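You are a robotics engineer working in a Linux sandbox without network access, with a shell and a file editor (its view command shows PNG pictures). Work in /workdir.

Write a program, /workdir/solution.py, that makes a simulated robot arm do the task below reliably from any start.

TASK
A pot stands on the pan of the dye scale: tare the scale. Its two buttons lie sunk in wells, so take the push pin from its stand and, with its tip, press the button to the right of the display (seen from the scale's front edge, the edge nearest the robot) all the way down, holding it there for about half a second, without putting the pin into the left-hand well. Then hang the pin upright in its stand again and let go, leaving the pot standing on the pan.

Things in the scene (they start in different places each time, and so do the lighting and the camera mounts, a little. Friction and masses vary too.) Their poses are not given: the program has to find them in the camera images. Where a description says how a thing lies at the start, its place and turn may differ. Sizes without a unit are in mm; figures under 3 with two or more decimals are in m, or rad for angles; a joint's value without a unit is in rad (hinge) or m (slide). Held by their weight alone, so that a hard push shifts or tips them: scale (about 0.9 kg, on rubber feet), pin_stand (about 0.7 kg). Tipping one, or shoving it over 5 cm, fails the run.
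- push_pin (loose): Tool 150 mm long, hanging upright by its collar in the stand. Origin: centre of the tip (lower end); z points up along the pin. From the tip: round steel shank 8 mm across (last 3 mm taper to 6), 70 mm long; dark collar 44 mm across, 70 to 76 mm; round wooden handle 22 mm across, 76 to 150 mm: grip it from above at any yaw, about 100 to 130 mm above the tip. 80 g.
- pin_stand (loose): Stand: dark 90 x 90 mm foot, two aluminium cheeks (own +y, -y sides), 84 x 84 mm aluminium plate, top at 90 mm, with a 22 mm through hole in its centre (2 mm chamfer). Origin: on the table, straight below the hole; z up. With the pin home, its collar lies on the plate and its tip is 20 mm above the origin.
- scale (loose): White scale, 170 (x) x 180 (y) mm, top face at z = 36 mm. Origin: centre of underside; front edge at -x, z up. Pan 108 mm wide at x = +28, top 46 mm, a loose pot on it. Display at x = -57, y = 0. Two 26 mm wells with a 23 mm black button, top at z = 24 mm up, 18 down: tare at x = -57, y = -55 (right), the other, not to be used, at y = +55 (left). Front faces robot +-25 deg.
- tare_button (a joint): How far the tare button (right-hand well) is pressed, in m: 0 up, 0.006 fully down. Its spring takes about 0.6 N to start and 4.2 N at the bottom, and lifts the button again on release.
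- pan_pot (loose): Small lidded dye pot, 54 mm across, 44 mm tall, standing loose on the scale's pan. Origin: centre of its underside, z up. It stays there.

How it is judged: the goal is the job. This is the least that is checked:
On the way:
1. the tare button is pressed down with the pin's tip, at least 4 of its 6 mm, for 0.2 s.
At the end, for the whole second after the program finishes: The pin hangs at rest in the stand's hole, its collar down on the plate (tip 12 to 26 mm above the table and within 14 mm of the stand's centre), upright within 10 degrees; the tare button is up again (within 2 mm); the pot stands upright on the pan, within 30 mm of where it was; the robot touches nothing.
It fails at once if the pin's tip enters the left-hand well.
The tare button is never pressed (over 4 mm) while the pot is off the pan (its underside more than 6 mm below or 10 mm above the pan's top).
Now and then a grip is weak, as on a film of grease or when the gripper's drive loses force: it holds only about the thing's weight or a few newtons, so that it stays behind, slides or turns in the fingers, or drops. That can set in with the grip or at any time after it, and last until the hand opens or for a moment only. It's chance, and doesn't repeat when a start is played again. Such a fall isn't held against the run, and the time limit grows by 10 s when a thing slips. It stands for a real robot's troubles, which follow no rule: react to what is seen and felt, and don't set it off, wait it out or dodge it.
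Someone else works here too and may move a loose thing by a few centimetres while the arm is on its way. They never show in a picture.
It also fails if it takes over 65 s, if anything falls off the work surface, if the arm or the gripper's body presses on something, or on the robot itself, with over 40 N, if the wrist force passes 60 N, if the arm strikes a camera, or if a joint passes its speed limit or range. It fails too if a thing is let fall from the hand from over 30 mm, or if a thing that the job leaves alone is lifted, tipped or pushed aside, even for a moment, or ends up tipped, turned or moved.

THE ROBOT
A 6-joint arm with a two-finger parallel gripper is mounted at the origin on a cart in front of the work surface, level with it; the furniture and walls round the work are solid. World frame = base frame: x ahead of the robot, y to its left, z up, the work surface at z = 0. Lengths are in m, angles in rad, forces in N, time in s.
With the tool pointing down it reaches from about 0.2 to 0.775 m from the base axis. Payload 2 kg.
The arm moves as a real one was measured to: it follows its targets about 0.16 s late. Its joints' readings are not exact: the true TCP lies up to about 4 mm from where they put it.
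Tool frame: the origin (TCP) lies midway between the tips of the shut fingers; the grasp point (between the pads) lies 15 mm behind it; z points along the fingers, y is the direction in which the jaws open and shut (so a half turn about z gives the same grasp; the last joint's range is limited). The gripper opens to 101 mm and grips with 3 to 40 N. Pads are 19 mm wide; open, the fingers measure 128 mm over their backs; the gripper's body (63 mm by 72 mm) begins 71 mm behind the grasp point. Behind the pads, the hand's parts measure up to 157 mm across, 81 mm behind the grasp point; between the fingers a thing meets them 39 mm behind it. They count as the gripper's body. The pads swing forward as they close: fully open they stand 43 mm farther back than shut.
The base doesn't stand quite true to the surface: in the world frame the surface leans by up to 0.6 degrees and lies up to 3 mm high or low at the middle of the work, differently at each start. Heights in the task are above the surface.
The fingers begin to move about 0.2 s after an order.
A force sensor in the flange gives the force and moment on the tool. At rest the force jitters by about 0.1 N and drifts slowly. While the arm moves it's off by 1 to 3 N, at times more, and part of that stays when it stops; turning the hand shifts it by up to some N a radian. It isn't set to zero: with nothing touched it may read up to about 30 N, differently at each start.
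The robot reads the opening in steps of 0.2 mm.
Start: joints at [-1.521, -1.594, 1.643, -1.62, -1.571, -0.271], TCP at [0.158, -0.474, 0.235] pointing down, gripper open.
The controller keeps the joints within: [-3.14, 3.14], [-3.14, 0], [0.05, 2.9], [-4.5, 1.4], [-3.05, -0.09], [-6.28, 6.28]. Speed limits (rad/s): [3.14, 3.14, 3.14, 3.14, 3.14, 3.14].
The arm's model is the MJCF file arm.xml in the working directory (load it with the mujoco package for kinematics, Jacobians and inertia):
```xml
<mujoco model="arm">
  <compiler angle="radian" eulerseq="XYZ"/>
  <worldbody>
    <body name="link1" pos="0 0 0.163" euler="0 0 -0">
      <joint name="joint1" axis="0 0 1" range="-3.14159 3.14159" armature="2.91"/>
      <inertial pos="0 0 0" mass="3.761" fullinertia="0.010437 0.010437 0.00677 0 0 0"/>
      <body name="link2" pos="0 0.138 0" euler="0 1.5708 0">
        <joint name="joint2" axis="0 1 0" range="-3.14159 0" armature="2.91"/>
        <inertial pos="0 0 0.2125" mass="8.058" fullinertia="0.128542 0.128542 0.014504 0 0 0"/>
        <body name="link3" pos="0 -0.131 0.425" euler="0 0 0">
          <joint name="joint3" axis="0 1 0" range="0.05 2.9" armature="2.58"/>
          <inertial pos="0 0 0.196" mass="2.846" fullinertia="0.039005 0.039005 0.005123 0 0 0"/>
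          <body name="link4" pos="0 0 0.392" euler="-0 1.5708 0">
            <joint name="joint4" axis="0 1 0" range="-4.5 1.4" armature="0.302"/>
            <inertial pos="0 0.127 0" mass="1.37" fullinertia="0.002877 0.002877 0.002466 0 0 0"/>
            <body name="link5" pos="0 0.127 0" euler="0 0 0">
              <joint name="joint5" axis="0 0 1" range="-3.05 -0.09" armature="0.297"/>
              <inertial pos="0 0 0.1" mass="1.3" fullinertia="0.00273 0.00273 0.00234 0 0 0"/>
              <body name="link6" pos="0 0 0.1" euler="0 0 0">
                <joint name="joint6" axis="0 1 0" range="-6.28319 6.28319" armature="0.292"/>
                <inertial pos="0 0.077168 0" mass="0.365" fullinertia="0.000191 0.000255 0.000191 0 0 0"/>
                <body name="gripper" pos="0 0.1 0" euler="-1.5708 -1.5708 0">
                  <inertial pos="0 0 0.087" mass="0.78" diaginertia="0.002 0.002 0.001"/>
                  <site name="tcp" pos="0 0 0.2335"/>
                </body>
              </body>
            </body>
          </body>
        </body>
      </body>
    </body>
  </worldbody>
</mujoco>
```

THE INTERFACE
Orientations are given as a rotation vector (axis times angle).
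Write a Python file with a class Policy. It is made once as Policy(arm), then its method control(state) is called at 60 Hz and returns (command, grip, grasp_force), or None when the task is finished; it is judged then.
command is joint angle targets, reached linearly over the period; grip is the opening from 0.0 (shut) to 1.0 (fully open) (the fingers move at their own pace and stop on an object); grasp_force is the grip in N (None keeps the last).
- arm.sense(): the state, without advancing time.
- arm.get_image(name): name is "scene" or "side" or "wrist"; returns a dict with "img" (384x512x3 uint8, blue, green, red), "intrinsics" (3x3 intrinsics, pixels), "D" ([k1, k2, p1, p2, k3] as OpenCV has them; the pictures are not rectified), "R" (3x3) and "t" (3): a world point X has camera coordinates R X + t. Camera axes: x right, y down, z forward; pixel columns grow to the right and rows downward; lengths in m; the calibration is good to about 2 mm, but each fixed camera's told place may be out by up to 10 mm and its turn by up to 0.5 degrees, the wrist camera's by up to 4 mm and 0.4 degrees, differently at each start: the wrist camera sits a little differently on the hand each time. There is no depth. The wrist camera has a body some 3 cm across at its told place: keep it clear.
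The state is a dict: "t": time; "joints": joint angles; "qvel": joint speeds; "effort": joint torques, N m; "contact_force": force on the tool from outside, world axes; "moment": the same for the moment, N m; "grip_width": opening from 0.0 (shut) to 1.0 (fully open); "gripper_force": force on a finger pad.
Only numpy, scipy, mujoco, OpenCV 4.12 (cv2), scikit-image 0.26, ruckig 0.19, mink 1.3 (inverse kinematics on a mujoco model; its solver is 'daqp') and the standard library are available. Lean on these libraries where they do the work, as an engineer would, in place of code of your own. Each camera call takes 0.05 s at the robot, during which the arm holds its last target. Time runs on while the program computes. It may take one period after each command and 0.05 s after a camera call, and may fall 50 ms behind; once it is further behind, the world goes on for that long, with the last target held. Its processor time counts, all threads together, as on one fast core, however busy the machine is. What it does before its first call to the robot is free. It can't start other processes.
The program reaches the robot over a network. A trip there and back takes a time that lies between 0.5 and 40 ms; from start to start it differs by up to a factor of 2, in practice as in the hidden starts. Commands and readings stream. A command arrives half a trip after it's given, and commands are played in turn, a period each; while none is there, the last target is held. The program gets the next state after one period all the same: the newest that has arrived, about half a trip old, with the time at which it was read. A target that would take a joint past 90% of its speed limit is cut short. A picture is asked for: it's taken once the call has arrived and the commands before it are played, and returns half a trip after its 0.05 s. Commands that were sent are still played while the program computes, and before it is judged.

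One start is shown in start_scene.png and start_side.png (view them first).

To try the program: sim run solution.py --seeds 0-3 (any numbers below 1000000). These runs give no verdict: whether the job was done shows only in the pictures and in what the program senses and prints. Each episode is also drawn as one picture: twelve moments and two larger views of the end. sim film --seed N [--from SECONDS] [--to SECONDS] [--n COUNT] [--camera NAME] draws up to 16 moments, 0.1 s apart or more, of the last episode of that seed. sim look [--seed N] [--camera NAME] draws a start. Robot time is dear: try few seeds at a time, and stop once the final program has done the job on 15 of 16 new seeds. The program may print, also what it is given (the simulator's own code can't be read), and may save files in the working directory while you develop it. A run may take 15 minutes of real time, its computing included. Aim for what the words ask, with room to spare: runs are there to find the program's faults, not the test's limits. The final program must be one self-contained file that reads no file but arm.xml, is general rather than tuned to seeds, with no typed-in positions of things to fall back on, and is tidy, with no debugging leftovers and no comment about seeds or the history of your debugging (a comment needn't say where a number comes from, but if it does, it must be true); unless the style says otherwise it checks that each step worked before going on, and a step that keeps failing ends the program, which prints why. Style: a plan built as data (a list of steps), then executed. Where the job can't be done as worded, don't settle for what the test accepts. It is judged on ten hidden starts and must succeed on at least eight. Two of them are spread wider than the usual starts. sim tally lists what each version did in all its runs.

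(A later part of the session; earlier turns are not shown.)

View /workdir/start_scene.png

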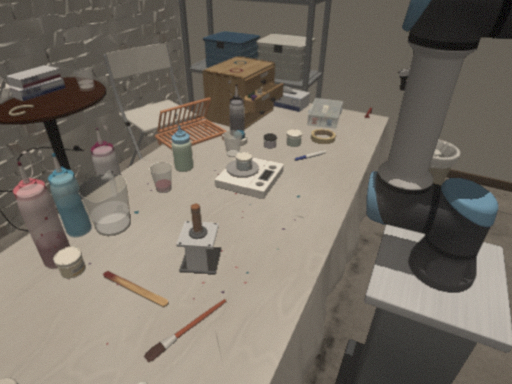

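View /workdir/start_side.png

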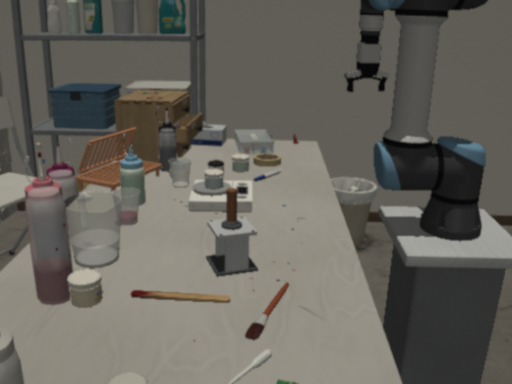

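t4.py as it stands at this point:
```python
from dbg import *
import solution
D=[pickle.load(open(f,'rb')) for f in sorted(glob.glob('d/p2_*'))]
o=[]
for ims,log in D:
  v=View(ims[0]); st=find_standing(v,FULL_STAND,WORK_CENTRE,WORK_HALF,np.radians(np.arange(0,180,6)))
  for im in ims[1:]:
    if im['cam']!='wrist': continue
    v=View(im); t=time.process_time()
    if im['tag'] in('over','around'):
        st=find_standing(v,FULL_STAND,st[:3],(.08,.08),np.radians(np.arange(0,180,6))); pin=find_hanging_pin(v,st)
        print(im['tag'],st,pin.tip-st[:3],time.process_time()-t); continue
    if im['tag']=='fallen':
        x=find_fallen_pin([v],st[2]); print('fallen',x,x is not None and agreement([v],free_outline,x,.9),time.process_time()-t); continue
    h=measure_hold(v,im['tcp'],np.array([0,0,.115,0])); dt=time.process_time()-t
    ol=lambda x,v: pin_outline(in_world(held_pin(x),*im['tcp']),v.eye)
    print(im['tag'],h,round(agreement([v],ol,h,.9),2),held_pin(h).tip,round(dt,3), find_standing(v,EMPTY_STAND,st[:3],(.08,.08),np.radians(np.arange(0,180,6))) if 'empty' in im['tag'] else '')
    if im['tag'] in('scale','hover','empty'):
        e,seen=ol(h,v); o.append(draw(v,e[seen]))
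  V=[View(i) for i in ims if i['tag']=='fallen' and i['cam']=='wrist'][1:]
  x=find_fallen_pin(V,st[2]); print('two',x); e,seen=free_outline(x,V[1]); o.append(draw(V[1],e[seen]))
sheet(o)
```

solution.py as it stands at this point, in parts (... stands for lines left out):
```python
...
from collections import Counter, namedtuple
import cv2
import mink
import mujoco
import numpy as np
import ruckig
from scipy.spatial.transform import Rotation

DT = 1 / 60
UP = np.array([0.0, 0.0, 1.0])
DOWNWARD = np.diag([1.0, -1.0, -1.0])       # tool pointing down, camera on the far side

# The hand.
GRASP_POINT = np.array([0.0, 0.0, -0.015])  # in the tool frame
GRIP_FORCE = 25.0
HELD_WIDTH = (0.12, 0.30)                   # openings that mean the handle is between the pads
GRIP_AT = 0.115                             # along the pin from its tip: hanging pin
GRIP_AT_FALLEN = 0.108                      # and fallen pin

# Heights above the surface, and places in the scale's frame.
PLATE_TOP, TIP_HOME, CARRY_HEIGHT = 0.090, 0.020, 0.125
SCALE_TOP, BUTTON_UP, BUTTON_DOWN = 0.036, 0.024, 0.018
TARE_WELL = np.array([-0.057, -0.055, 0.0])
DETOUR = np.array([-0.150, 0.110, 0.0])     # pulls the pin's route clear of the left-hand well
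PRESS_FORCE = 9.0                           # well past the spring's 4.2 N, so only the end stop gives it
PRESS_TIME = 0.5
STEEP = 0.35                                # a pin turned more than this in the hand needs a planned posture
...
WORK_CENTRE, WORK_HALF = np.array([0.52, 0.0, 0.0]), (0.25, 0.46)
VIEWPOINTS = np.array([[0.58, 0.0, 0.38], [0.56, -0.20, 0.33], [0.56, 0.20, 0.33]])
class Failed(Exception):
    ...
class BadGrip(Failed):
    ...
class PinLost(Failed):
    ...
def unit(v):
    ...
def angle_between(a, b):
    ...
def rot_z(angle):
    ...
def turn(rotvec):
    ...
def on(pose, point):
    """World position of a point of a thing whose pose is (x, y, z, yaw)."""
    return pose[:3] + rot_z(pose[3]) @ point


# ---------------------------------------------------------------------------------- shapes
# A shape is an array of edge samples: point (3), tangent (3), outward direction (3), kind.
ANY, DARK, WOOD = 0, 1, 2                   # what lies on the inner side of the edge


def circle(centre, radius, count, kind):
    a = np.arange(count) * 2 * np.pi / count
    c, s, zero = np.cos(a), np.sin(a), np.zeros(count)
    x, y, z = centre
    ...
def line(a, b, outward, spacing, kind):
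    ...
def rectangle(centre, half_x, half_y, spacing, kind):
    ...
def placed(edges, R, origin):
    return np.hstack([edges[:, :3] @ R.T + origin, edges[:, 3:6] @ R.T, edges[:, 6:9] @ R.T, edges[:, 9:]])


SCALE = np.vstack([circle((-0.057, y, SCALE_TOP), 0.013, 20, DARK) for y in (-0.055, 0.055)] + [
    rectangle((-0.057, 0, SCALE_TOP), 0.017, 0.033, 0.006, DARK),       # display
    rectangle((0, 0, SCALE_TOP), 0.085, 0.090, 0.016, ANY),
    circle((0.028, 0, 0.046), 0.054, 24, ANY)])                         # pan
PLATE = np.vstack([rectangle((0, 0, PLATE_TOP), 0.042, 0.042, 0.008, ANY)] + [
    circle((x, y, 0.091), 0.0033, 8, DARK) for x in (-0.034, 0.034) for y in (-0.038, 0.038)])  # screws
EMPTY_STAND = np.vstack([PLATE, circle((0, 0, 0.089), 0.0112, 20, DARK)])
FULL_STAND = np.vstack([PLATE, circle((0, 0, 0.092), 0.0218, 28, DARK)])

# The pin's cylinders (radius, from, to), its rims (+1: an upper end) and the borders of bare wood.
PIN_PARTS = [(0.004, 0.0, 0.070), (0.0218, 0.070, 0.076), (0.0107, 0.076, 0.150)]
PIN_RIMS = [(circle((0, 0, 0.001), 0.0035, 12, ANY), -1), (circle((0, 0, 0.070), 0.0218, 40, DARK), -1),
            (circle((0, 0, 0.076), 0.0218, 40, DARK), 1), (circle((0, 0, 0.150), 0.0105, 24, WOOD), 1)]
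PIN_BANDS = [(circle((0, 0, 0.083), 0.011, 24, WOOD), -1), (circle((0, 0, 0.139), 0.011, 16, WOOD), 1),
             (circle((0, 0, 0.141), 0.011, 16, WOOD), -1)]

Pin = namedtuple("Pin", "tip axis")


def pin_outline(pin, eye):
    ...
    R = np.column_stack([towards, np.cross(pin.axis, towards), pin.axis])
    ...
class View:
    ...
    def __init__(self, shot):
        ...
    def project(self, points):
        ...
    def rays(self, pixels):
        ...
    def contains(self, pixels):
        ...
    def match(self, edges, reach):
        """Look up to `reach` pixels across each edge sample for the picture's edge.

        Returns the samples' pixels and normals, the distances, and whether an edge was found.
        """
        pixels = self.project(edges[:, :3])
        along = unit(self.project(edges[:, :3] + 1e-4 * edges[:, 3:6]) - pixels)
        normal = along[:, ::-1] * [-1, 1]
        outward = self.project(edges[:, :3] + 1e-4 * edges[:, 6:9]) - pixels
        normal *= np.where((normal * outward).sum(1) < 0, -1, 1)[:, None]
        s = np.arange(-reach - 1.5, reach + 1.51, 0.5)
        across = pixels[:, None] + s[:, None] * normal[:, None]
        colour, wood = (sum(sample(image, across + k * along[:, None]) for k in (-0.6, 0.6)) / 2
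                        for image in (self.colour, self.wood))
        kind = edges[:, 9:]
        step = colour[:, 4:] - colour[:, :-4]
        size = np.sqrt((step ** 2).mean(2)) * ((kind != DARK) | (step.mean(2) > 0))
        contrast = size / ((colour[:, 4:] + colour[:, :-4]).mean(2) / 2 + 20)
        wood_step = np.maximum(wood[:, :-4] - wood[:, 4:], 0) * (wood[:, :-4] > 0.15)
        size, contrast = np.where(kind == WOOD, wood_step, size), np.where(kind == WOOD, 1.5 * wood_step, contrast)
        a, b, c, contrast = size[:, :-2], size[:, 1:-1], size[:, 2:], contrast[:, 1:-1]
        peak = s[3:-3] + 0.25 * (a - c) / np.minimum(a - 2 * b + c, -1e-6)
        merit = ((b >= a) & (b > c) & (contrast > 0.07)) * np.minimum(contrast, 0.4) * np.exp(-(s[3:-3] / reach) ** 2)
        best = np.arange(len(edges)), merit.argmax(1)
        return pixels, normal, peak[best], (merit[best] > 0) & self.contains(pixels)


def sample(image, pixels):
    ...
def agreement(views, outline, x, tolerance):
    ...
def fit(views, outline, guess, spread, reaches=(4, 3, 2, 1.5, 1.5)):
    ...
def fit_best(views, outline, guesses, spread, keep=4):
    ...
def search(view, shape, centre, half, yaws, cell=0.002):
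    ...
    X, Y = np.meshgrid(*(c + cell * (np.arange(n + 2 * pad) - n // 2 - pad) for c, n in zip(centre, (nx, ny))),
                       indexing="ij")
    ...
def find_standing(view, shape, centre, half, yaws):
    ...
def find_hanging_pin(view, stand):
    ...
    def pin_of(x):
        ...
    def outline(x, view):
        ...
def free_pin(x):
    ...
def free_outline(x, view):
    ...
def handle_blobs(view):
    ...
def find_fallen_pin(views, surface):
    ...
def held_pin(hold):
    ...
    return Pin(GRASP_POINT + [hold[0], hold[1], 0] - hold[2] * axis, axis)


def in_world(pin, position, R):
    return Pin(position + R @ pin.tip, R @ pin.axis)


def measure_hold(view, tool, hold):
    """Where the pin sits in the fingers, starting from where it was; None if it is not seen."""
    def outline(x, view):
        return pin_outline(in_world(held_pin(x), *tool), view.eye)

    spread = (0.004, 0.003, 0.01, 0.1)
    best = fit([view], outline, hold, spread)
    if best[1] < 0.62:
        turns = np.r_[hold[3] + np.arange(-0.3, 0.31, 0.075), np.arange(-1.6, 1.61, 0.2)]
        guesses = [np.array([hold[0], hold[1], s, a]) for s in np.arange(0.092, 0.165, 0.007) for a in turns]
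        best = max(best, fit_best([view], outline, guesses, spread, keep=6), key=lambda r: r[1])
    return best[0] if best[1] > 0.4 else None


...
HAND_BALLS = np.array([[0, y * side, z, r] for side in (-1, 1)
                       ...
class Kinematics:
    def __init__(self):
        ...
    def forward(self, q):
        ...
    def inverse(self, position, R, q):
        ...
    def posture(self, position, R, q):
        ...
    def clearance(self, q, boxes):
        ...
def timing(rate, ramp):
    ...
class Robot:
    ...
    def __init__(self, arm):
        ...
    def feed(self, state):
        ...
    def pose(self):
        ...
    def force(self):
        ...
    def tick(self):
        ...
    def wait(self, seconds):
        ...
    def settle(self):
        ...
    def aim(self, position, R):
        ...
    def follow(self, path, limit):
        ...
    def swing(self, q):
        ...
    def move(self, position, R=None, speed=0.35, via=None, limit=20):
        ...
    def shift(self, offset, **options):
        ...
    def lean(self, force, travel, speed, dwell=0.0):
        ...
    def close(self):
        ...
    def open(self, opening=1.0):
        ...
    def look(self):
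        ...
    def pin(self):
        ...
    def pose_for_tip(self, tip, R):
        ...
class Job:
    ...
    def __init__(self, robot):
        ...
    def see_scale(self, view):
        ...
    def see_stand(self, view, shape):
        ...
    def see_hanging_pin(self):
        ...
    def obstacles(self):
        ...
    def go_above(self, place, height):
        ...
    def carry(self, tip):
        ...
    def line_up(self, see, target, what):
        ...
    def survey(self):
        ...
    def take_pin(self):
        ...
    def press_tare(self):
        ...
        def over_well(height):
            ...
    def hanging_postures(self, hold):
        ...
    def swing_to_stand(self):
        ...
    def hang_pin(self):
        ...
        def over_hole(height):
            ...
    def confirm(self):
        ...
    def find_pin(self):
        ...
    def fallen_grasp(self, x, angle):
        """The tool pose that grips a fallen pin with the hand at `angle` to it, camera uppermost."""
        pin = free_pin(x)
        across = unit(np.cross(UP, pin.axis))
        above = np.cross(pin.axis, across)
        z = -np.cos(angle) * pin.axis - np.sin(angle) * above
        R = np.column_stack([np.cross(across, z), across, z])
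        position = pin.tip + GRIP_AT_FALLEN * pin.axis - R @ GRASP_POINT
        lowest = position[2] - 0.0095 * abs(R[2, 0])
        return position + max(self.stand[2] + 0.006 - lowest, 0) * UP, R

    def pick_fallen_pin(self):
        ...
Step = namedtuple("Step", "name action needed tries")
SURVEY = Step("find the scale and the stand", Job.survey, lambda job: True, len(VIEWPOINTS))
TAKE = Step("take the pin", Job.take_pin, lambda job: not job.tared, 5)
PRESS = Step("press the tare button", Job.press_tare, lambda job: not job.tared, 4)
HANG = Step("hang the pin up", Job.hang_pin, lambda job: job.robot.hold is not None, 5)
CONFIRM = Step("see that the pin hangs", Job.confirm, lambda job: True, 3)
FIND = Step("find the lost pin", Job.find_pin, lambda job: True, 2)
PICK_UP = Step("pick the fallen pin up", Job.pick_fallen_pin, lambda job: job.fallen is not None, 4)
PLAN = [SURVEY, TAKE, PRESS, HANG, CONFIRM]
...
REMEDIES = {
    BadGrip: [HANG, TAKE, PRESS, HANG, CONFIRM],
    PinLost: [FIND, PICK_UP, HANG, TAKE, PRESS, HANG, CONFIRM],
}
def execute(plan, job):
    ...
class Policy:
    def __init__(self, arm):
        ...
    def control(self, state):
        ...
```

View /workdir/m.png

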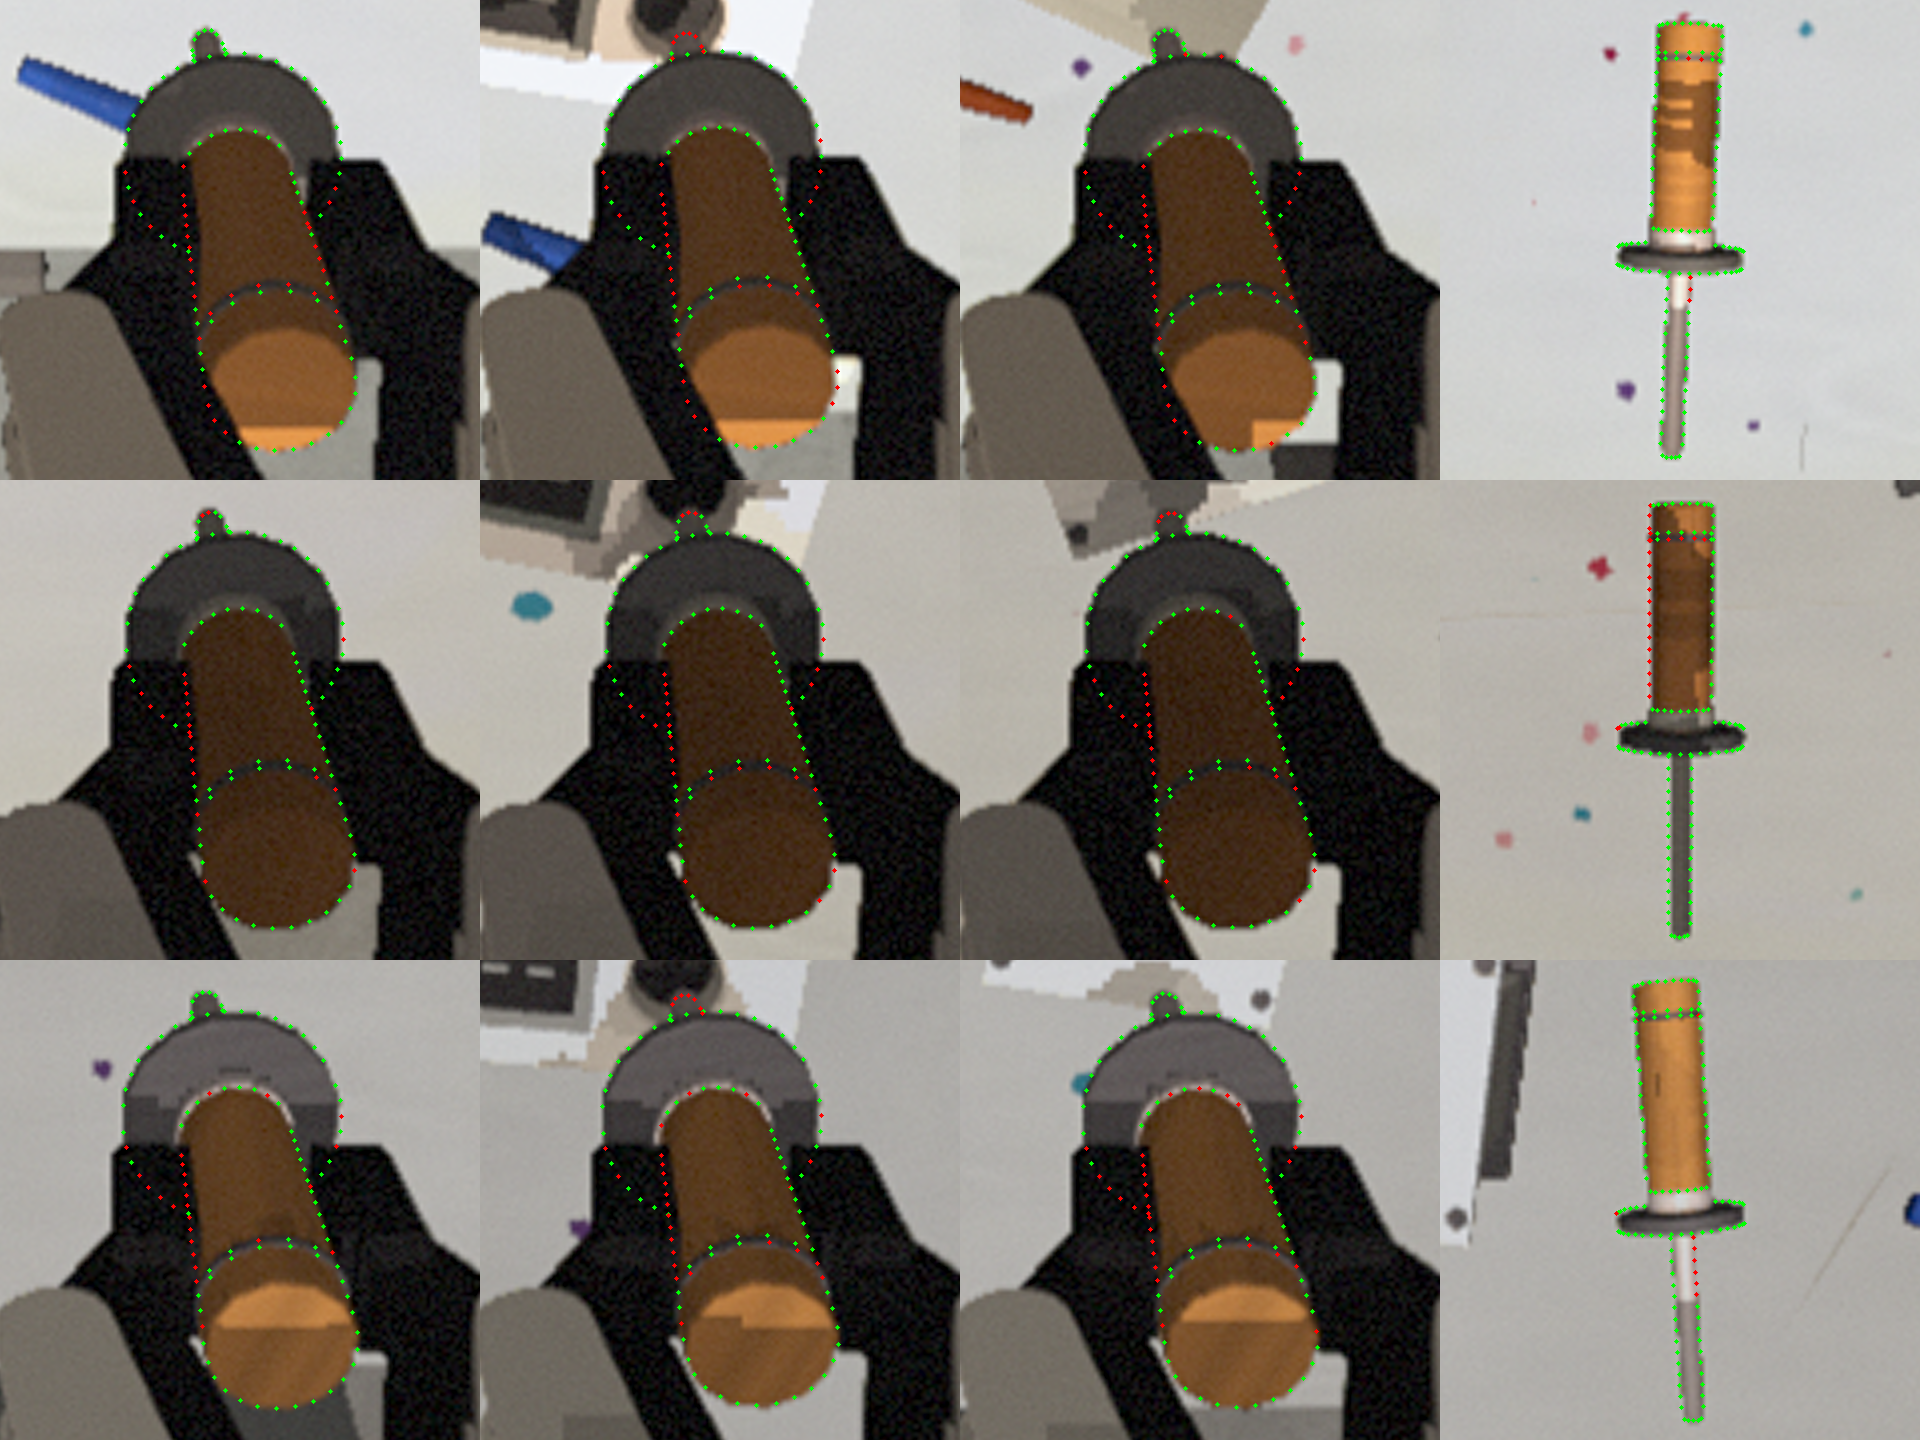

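```bash
cd /workdir; python - <<'E'
s=open('solution.py').read()
s=s.replace("""        size, contrast = np.where(kind == WOOD, wood_step, size), np.where(kind == WOOD, 1.5 * wood_step, contrast)
""","""        size = np.where(kind == BAND, wood_step, size)
        contrast = np.where(kind >= WOOD, 1.5 * wood_step, contrast)
""")
s=s.replace("ANY, DARK, WOOD = 0, 1, 2                   # what lies on the inner side of the edge","ANY, DARK, WOOD, BAND = range(4)            # DARK, WOOD: what lies inside; BAND: wood meets a metal band")
s=s.replace("0.011, 24, WOOD), -1), (circle((0, 0, 0.139), 0.011, 16, WOOD), 1)","0.011, 24, BAND), -1), (circle((0, 0, 0.139), 0.011, 16, BAND), 1)").replace("0.141), 0.011, 16, WOOD)","0.141), 0.011, 16, BAND)")
s=s.replace('''def measure_hold(view, tool, hold):
    """Where the pin sits in the fingers, starting from where it was; None if it is not seen."""
    def outline(x, view):
        return pin_outline(in_world(held_pin(x), *tool), view.eye)

    spread = (0.004, 0.003, 0.01, 0.1)
    best = fit([view], outline, hold, spread)
    if best[1] < 0.62:''','''def held_outline(hold, view, position, R):
    """The held pin's outline, less what the fingers hide."""
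    eye = (view.eye - position) @ R
    edges, shown = pin_outline(held_pin(hold), eye)
    depth = (PAD_HALF_WIDTH - edges[:, :1]) / (eye[0] - edges[:, :1])
    crossing = edges[:, :3] + depth * (eye - edges[:, :3])
    hidden = (depth[:, 0] > 0) & (crossing[:, 2] < 0) & (np.abs(crossing[:, 1] - hold[1]) > 0.0108)
    return placed(edges, R, position), shown & ~hidden


def measure_hold(view, tool, hold):
    """Where the pin sits in the fingers, starting from where it was; None if it is not seen."""
    def outline(x, view):
        return held_outline(x, view, *tool)

    spread = (0.004, 0.003, 0.01, 0.1)
    best = fit([view], outline, hold, spread)
    if best[1] < 0.68:''')
s=s.replace("GRIP_FORCE = 25.0\n","PAD_HALF_WIDTH = 0.0095\nGRIP_FORCE = 25.0\n").replace("position[2] - 0.0095 * abs","position[2] - PAD_HALF_WIDTH * abs")
open('solution.py','w').write(s)
E
sed -i "s/ol=lambda x,v: pin_outline.*/ol=lambda x,v: held_outline(x,v,*im['tcp'])/" t4.py; OMP_NUM_THREADS=1 python t4.py | grep -v ^over
```

```text
around [0.529  0.2745 0.0035 2.6882] [-0.0006 -0.0005  0.0193] 0.06257128199999995
gripped [-0.0008  0.0012  0.1154 -0.0148] 0.74 [-0.0025  0.0012  0.1004] 0.017 
lift [-0.0006  0.0011  0.1152 -0.0151] 0.73 [-0.0024  0.0011  0.1001] 0.017 
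out [-0.0008  0.0012  0.1155 -0.0148] 0.78 [-0.0025  0.0012  0.1005] 0.017 
scale [-0.0021  0.0015  0.1172  0.0007] 0.85 [-0.002   0.0015  0.1022] 0.018 
hover [-0.0009  0.0012  0.1153 -0.0178] 0.78 [-0.003   0.0012  0.1003] 0.017 
pressed [-0.001   0.001   0.1153 -0.0196] 0.75 [-0.0033  0.001   0.1003] 0.017 
empty [-0.0015  0.0013  0.1165 -0.0052] 0.86 [-0.0021  0.0013  0.1015] 0.018 [0.5296 0.2745 0.004  2.6862]
emptyhover [-0.001   0.0012  0.1158 -0.0124] 0.78 [-0.0024  0.0012  0.1008] 0.017 [0.5297 0.2744 0.0038 2.6849]
fallen [ 0.5094  0.0101  0.0092 -0.027  -0.1433] 0.8571428571428571 0.1540142900000001
fallen [ 0.5086  0.0104  0.0112 -0.0342 -0.133 ] 0.8985507246376812 0.140035511
fallen [ 0.5077  0.0105  0.0116 -0.0295 -0.1872] 0.9779411764705882 0.1321990150000001
two [ 0.5083  0.0106  0.0138 -0.0302 -0.1744]
around [0.5897 0.0831 0.0072 0.3314] [-0.0006 -0.0003  0.0195] 0.06206726100000015
gripped [-0.0006 -0.0008  0.1154 -0.0113] 0.82 [-0.0019 -0.0008  0.1004] 0.016 
lift [-0.0004 -0.0008  0.1153 -0.0077] 0.82 [-0.0013 -0.0008  0.1003] 0.016 
out [-0.0003 -0.0008  0.1151 -0.0143] 0.84 [-0.002  -0.0008  0.1001] 0.016 
scale [-0.0007 -0.0007  0.1156 -0.0092] 0.87 [-0.0018 -0.0007  0.1006] 0.018 
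hover [-0.0008 -0.0007  0.1157 -0.0091] 0.86 [-0.0019 -0.0007  0.1007] 0.019 
pressed [-0.0003 -0.001   0.1147 -0.0219] 0.81 [-0.0028 -0.001   0.0997] 0.017 
empty [-0.001  -0.0006  0.1161 -0.0065] 0.87 [-0.0017 -0.0006  0.1011] 0.018 [0.59   0.0831 0.0076 0.3309]
emptyhover [-0.0003 -0.0008  0.115  -0.0135] 0.83 [-0.0019 -0.0008  0.1   ] 0.02 [0.5898 0.0828 0.0075 0.3299]
fallen [ 0.5004  0.1847  0.0164  0.0079 -0.1424] 0.9142857142857143 0.5031546100000002
fallen [ 0.4993  0.1842  0.0191  0.0061 -0.1795] 0.9716312056737588 0.2645617969999998
fallen [ 0.4982  0.1835  0.0167  0.0101 -0.1778] 0.9558823529411765 0.2693688000000001
two [ 0.4993  0.1842  0.0197  0.0048 -0.1808]
around [ 0.5254 -0.1512  0.0085  2.9753] [0.0007 0.0003 0.0198] 0.060438309000000245
gripped [ 0.0001  0.0014  0.1151 -0.0225] 0.81 [-0.0025  0.0014  0.1   ] 0.016 
lift [ 0.      0.0014  0.1155 -0.0121] 0.74 [-0.0013  0.0014  0.1005] 0.016 
out [-0.0005  0.0015  0.116  -0.0116] 0.9 [-0.0018  0.0015  0.101 ] 0.016 
scale [-0.0006  0.0016  0.116  -0.0097] 0.91 [-0.0017  0.0016  0.101 ] 0.018 
hover [-0.0008  0.0016  0.1166 -0.0053] 0.84 [-0.0014  0.0016  0.1016] 0.016 
pressed [-0.0005  0.0015  0.116  -0.0159] 0.86 [-0.0024  0.0015  0.101 ] 0.016 
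empty [-0.0008  0.0017  0.1166 -0.0072] 0.9 [-0.0016  0.0017  0.1016] 0.016 [ 0.5255 -0.1512  0.0085  2.9775]
emptyhover [-0.0007  0.0016  0.1165 -0.0077] 0.88 [-0.0016  0.0016  0.1015] 0.017 [ 0.5253 -0.1514  0.0079  2.9743]
fallen [ 0.507  -0.245   0.0173  0.066  -0.131 ] 0.9142857142857143 0.13643272699999986
fallen [ 0.5062 -0.2451  0.0201  0.0704 -0.1802] 0.8591549295774648 0.13079416300000002
fallen [ 0.5057 -0.2453  0.0198  0.0776 -0.1971] 0.9338235294117647 0.1290349879999999
two [ 0.5061 -0.2451  0.0207  0.0767 -0.1844]
```

```bash
cd /workdir; sed -i 's/if best\[1\] < 0.68:/if best[1] < 0.65:/' solution.py; cat > tail.py <<'E'

import pickle, time, sys
np.set_printoptions(precision=4,suppress=True,linewidth=200)
_P=Policy; _look=Robot.look; LOG=[]; IMS=[]; NAME=f'd/r_{time.time_ns()}.pkl'
def _stack(g):
    o=[]
    while g is not None and g.gi_frame is not None: o.append(g.gi_code.co_name); g=g.gi_yieldfrom
    return o[1:]
class _Arm:
    def __init__(s,a): s.a=a
    def get_image(s,n):
        im=s.a.get_image(n); IMS.append(im); return im
def look(self):
    h=self.hold
    try: return _look(self)
    finally: IMS[-1].update(time=self.state['t'],hold0=h,hold=self.hold,tcp=self.kin.forward(self.state['joints']),who=sys._getframe(1).f_code.co_name,scale=JOB.scale,stand=JOB.stand,fallen=JOB.fallen)
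Robot.look=look
class Policy:
    def __init__(s,arm):
        global JOB
        s.robot=Robot(_Arm(arm)); JOB=Job(s.robot); s.commands=execute(PLAN,JOB); s.last=None; s.tl=[]; s.n=0
    def control(s,st):
        s.robot.feed(st)
        r=next(s.commands,None); k=_stack(s.commands); LOG.append((st,r,k)); s.n+=1
        if k[:1]!=s.last: s.last=k[:1]; s.tl.append(f"{(k+['end'])[0]}@{st['t']:.1f}"); s.dump()
        if r is None:
            print(NAME,' '.join(s.tl)); H=np.array([i['hold'] for i in IMS if i['hold'] is not None])
            if len(H): print('slide',np.round(H[:,2]*1e3).astype(int),'turn',np.round(H[:,3],2))
            for k in ('scale','stand'):
                P=np.array([i[k] for i in IMS[1:] if i[k] is not None]); print(k,getattr(JOB,k),'moved mm',np.round(np.ptp(P[:,:3],axis=0)*1e3,1),end=' ')
            print()
        return r
    def dump(s):
        f=open(NAME,'ab'); pickle.dump((IMS[getattr(s,'a',0):],LOG[getattr(s,'b',0):]),f); f.close(); s.a=len(IMS); s.b=len(LOG)
E
cat >> dbg.py <<'E'
def load(f):
    I,L=[],[]; f=open(f,'rb')
    while True:
        try: a,b=pickle.load(f)
        except EOFError: return I,L
        I+=a; L+=b
E
cat solution.py tail.py > dev.py; sim run dev.py --seeds 10-13
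```

```text
seed 10: ran (22.86 s, 0.53 s of it while the program computed)
  peaks (forces smoothed over 0.04 s; joint_speed as a share of its limit): {'wrist_N': 20.73, 'joint_speed': 0.38}
  printed:
    Done: the scale is tared and the pin hangs in its stand.
    d/r_1799213749664995821.pkl survey@0.0 take_pin@1.9 press_tare@7.6 hang_pin@14.1 confirm@20.0 end@21.5
    slide [116 119 119 119 119 119 119 119 119 118] turn [-0.02 -0.02 -0.02 -0.02 -0.02 -0.02 -0.02 -0.02 -0.02 -0.03]
    scale [ 0.5545  0.1828  0.0044 -0.2775] moved mm [1.3 0.3 2.2] stand [ 0.5044 -0.0737  0.0034  0.3465] moved mm [1.4 0.7 1.5] 
seed 11: ran (46.1 s, 0.49 s of it while the program computed)
  peaks (forces smoothed over 0.04 s; joint_speed as a share of its limit): {'wrist_N': 13.35, 'joint_speed': 0.38}
  printed:
    21.9 s, hang the pin up: could not line the pin up with the stand's hole
    27.7 s, hang the pin up: could not line the pin up with the stand's hole
    33.4 s, hang the pin up: could not line the pin up with the stand's hole
    39.1 s, hang the pin up: could not line the pin up with the stand's hole
    44.8 s, hang the pin up: could not line the pin up with the stand's hole
    Giving up: could not hang the pin up in 5 tries.
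    d/r_1799213749530478641.pkl survey@0.0 take_pin@1.9 press_tare@7.7 hang_pin@15.5 end@44.8
    slide [119 119 120 120 111 112 112 111 112 111 112 111 112 112 111 112 112 112 112 112 112 111 112 112 112 112 112 112 112 112 111 112 111 112 112 111 112 111 112 111] turn [ 0.01  0.01  0.01  0.01 -0.01  0.01  0.01  0.01  0.01  0.01  0.01  0.01  0.01  0.01  0.01  0.01  0.01  0.01  0.01  0.01  0.01  0.01  0.01  0.01  0.01  0.01  0.01  0.01  0.01  0.01  0.01  0.01  0.01
      0.01  0.01  0.01  0.01  0.01  0.01  0.01]
    scale [ 0.5324  0.0944 -0.0012 -0.378 ] moved mm [0.7 1.5 2.1] stand [ 0.525  -0.1318 -0.005   2.7749] moved mm [0.5 3.1 7.6] 
seed 12: ran (24.11 s, 0.47 s of it while the program computed)
  peaks (forces smoothed over 0.04 s; joint_speed as a share of its limit): {'wrist_N': 18.67, 'joint_speed': 0.38}
  printed:
    Done: the scale is tared and the pin hangs in its stand.
    d/r_1799213749618482352.pkl survey@0.0 take_pin@1.9 press_tare@7.7 hang_pin@14.7 confirm@21.3 end@22.7
    slide [116 117 118 117 116 118 117 116 117 116] turn [ 0.    0.    0.01  0.01 -0.01  0.01  0.01 -0.    0.   -0.  ]
    scale [ 0.6075 -0.1414  0.0064 -0.2525] moved mm [0.2 1.1 1.4] stand [0.6166 0.1755 0.0078 2.7526] moved mm [0.5 0.6 2.3] 
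seed 13: ran (31.36 s, 0.71 s of it while the program computed)
  peaks (forces smoothed over 0.04 s; joint_speed as a share of its limit): {'wrist_N': 12.96, 'joint_speed': 0.38}
  printed:
    6.6 s, take the pin: the pin slid in the fingers as it was lifted
    7.0 s, hang the pin up: the pin slipped out of the fingers
    Done: the scale is tared and the pin hangs in its stand.
    d/r_1799213749684522510.pkl survey@0.0 take_pin@1.9 hang_pin@6.6 find_pin@7.0 take_pin@9.5 press_tare@14.5 hang_pin@21.8 confirm@28.6 end@30.0
    slide [162 163 118 119 119 119 118 119 119 119 119 118] turn [-0.   -0.02 -0.    0.    0.    0.   -0.    0.01  0.01  0.    0.01 -0.01]
    scale [ 0.6223 -0.2191  0.0052 -0.1906] moved mm [1.2 2.4 2.4] stand [0.708  0.0733 0.0068 2.6463] moved mm [0.9 1.4 2.1] 
seed 10 drawn, picture: /workdir/pics/film_12_10.png
seed 11 drawn, picture: /workdir/pics/film_12_11.png
seed 12 drawn, picture: /workdir/pics/film_12_12.png
seed 13 drawn, picture: /workdir/pics/film_12_13.png
4 run
```

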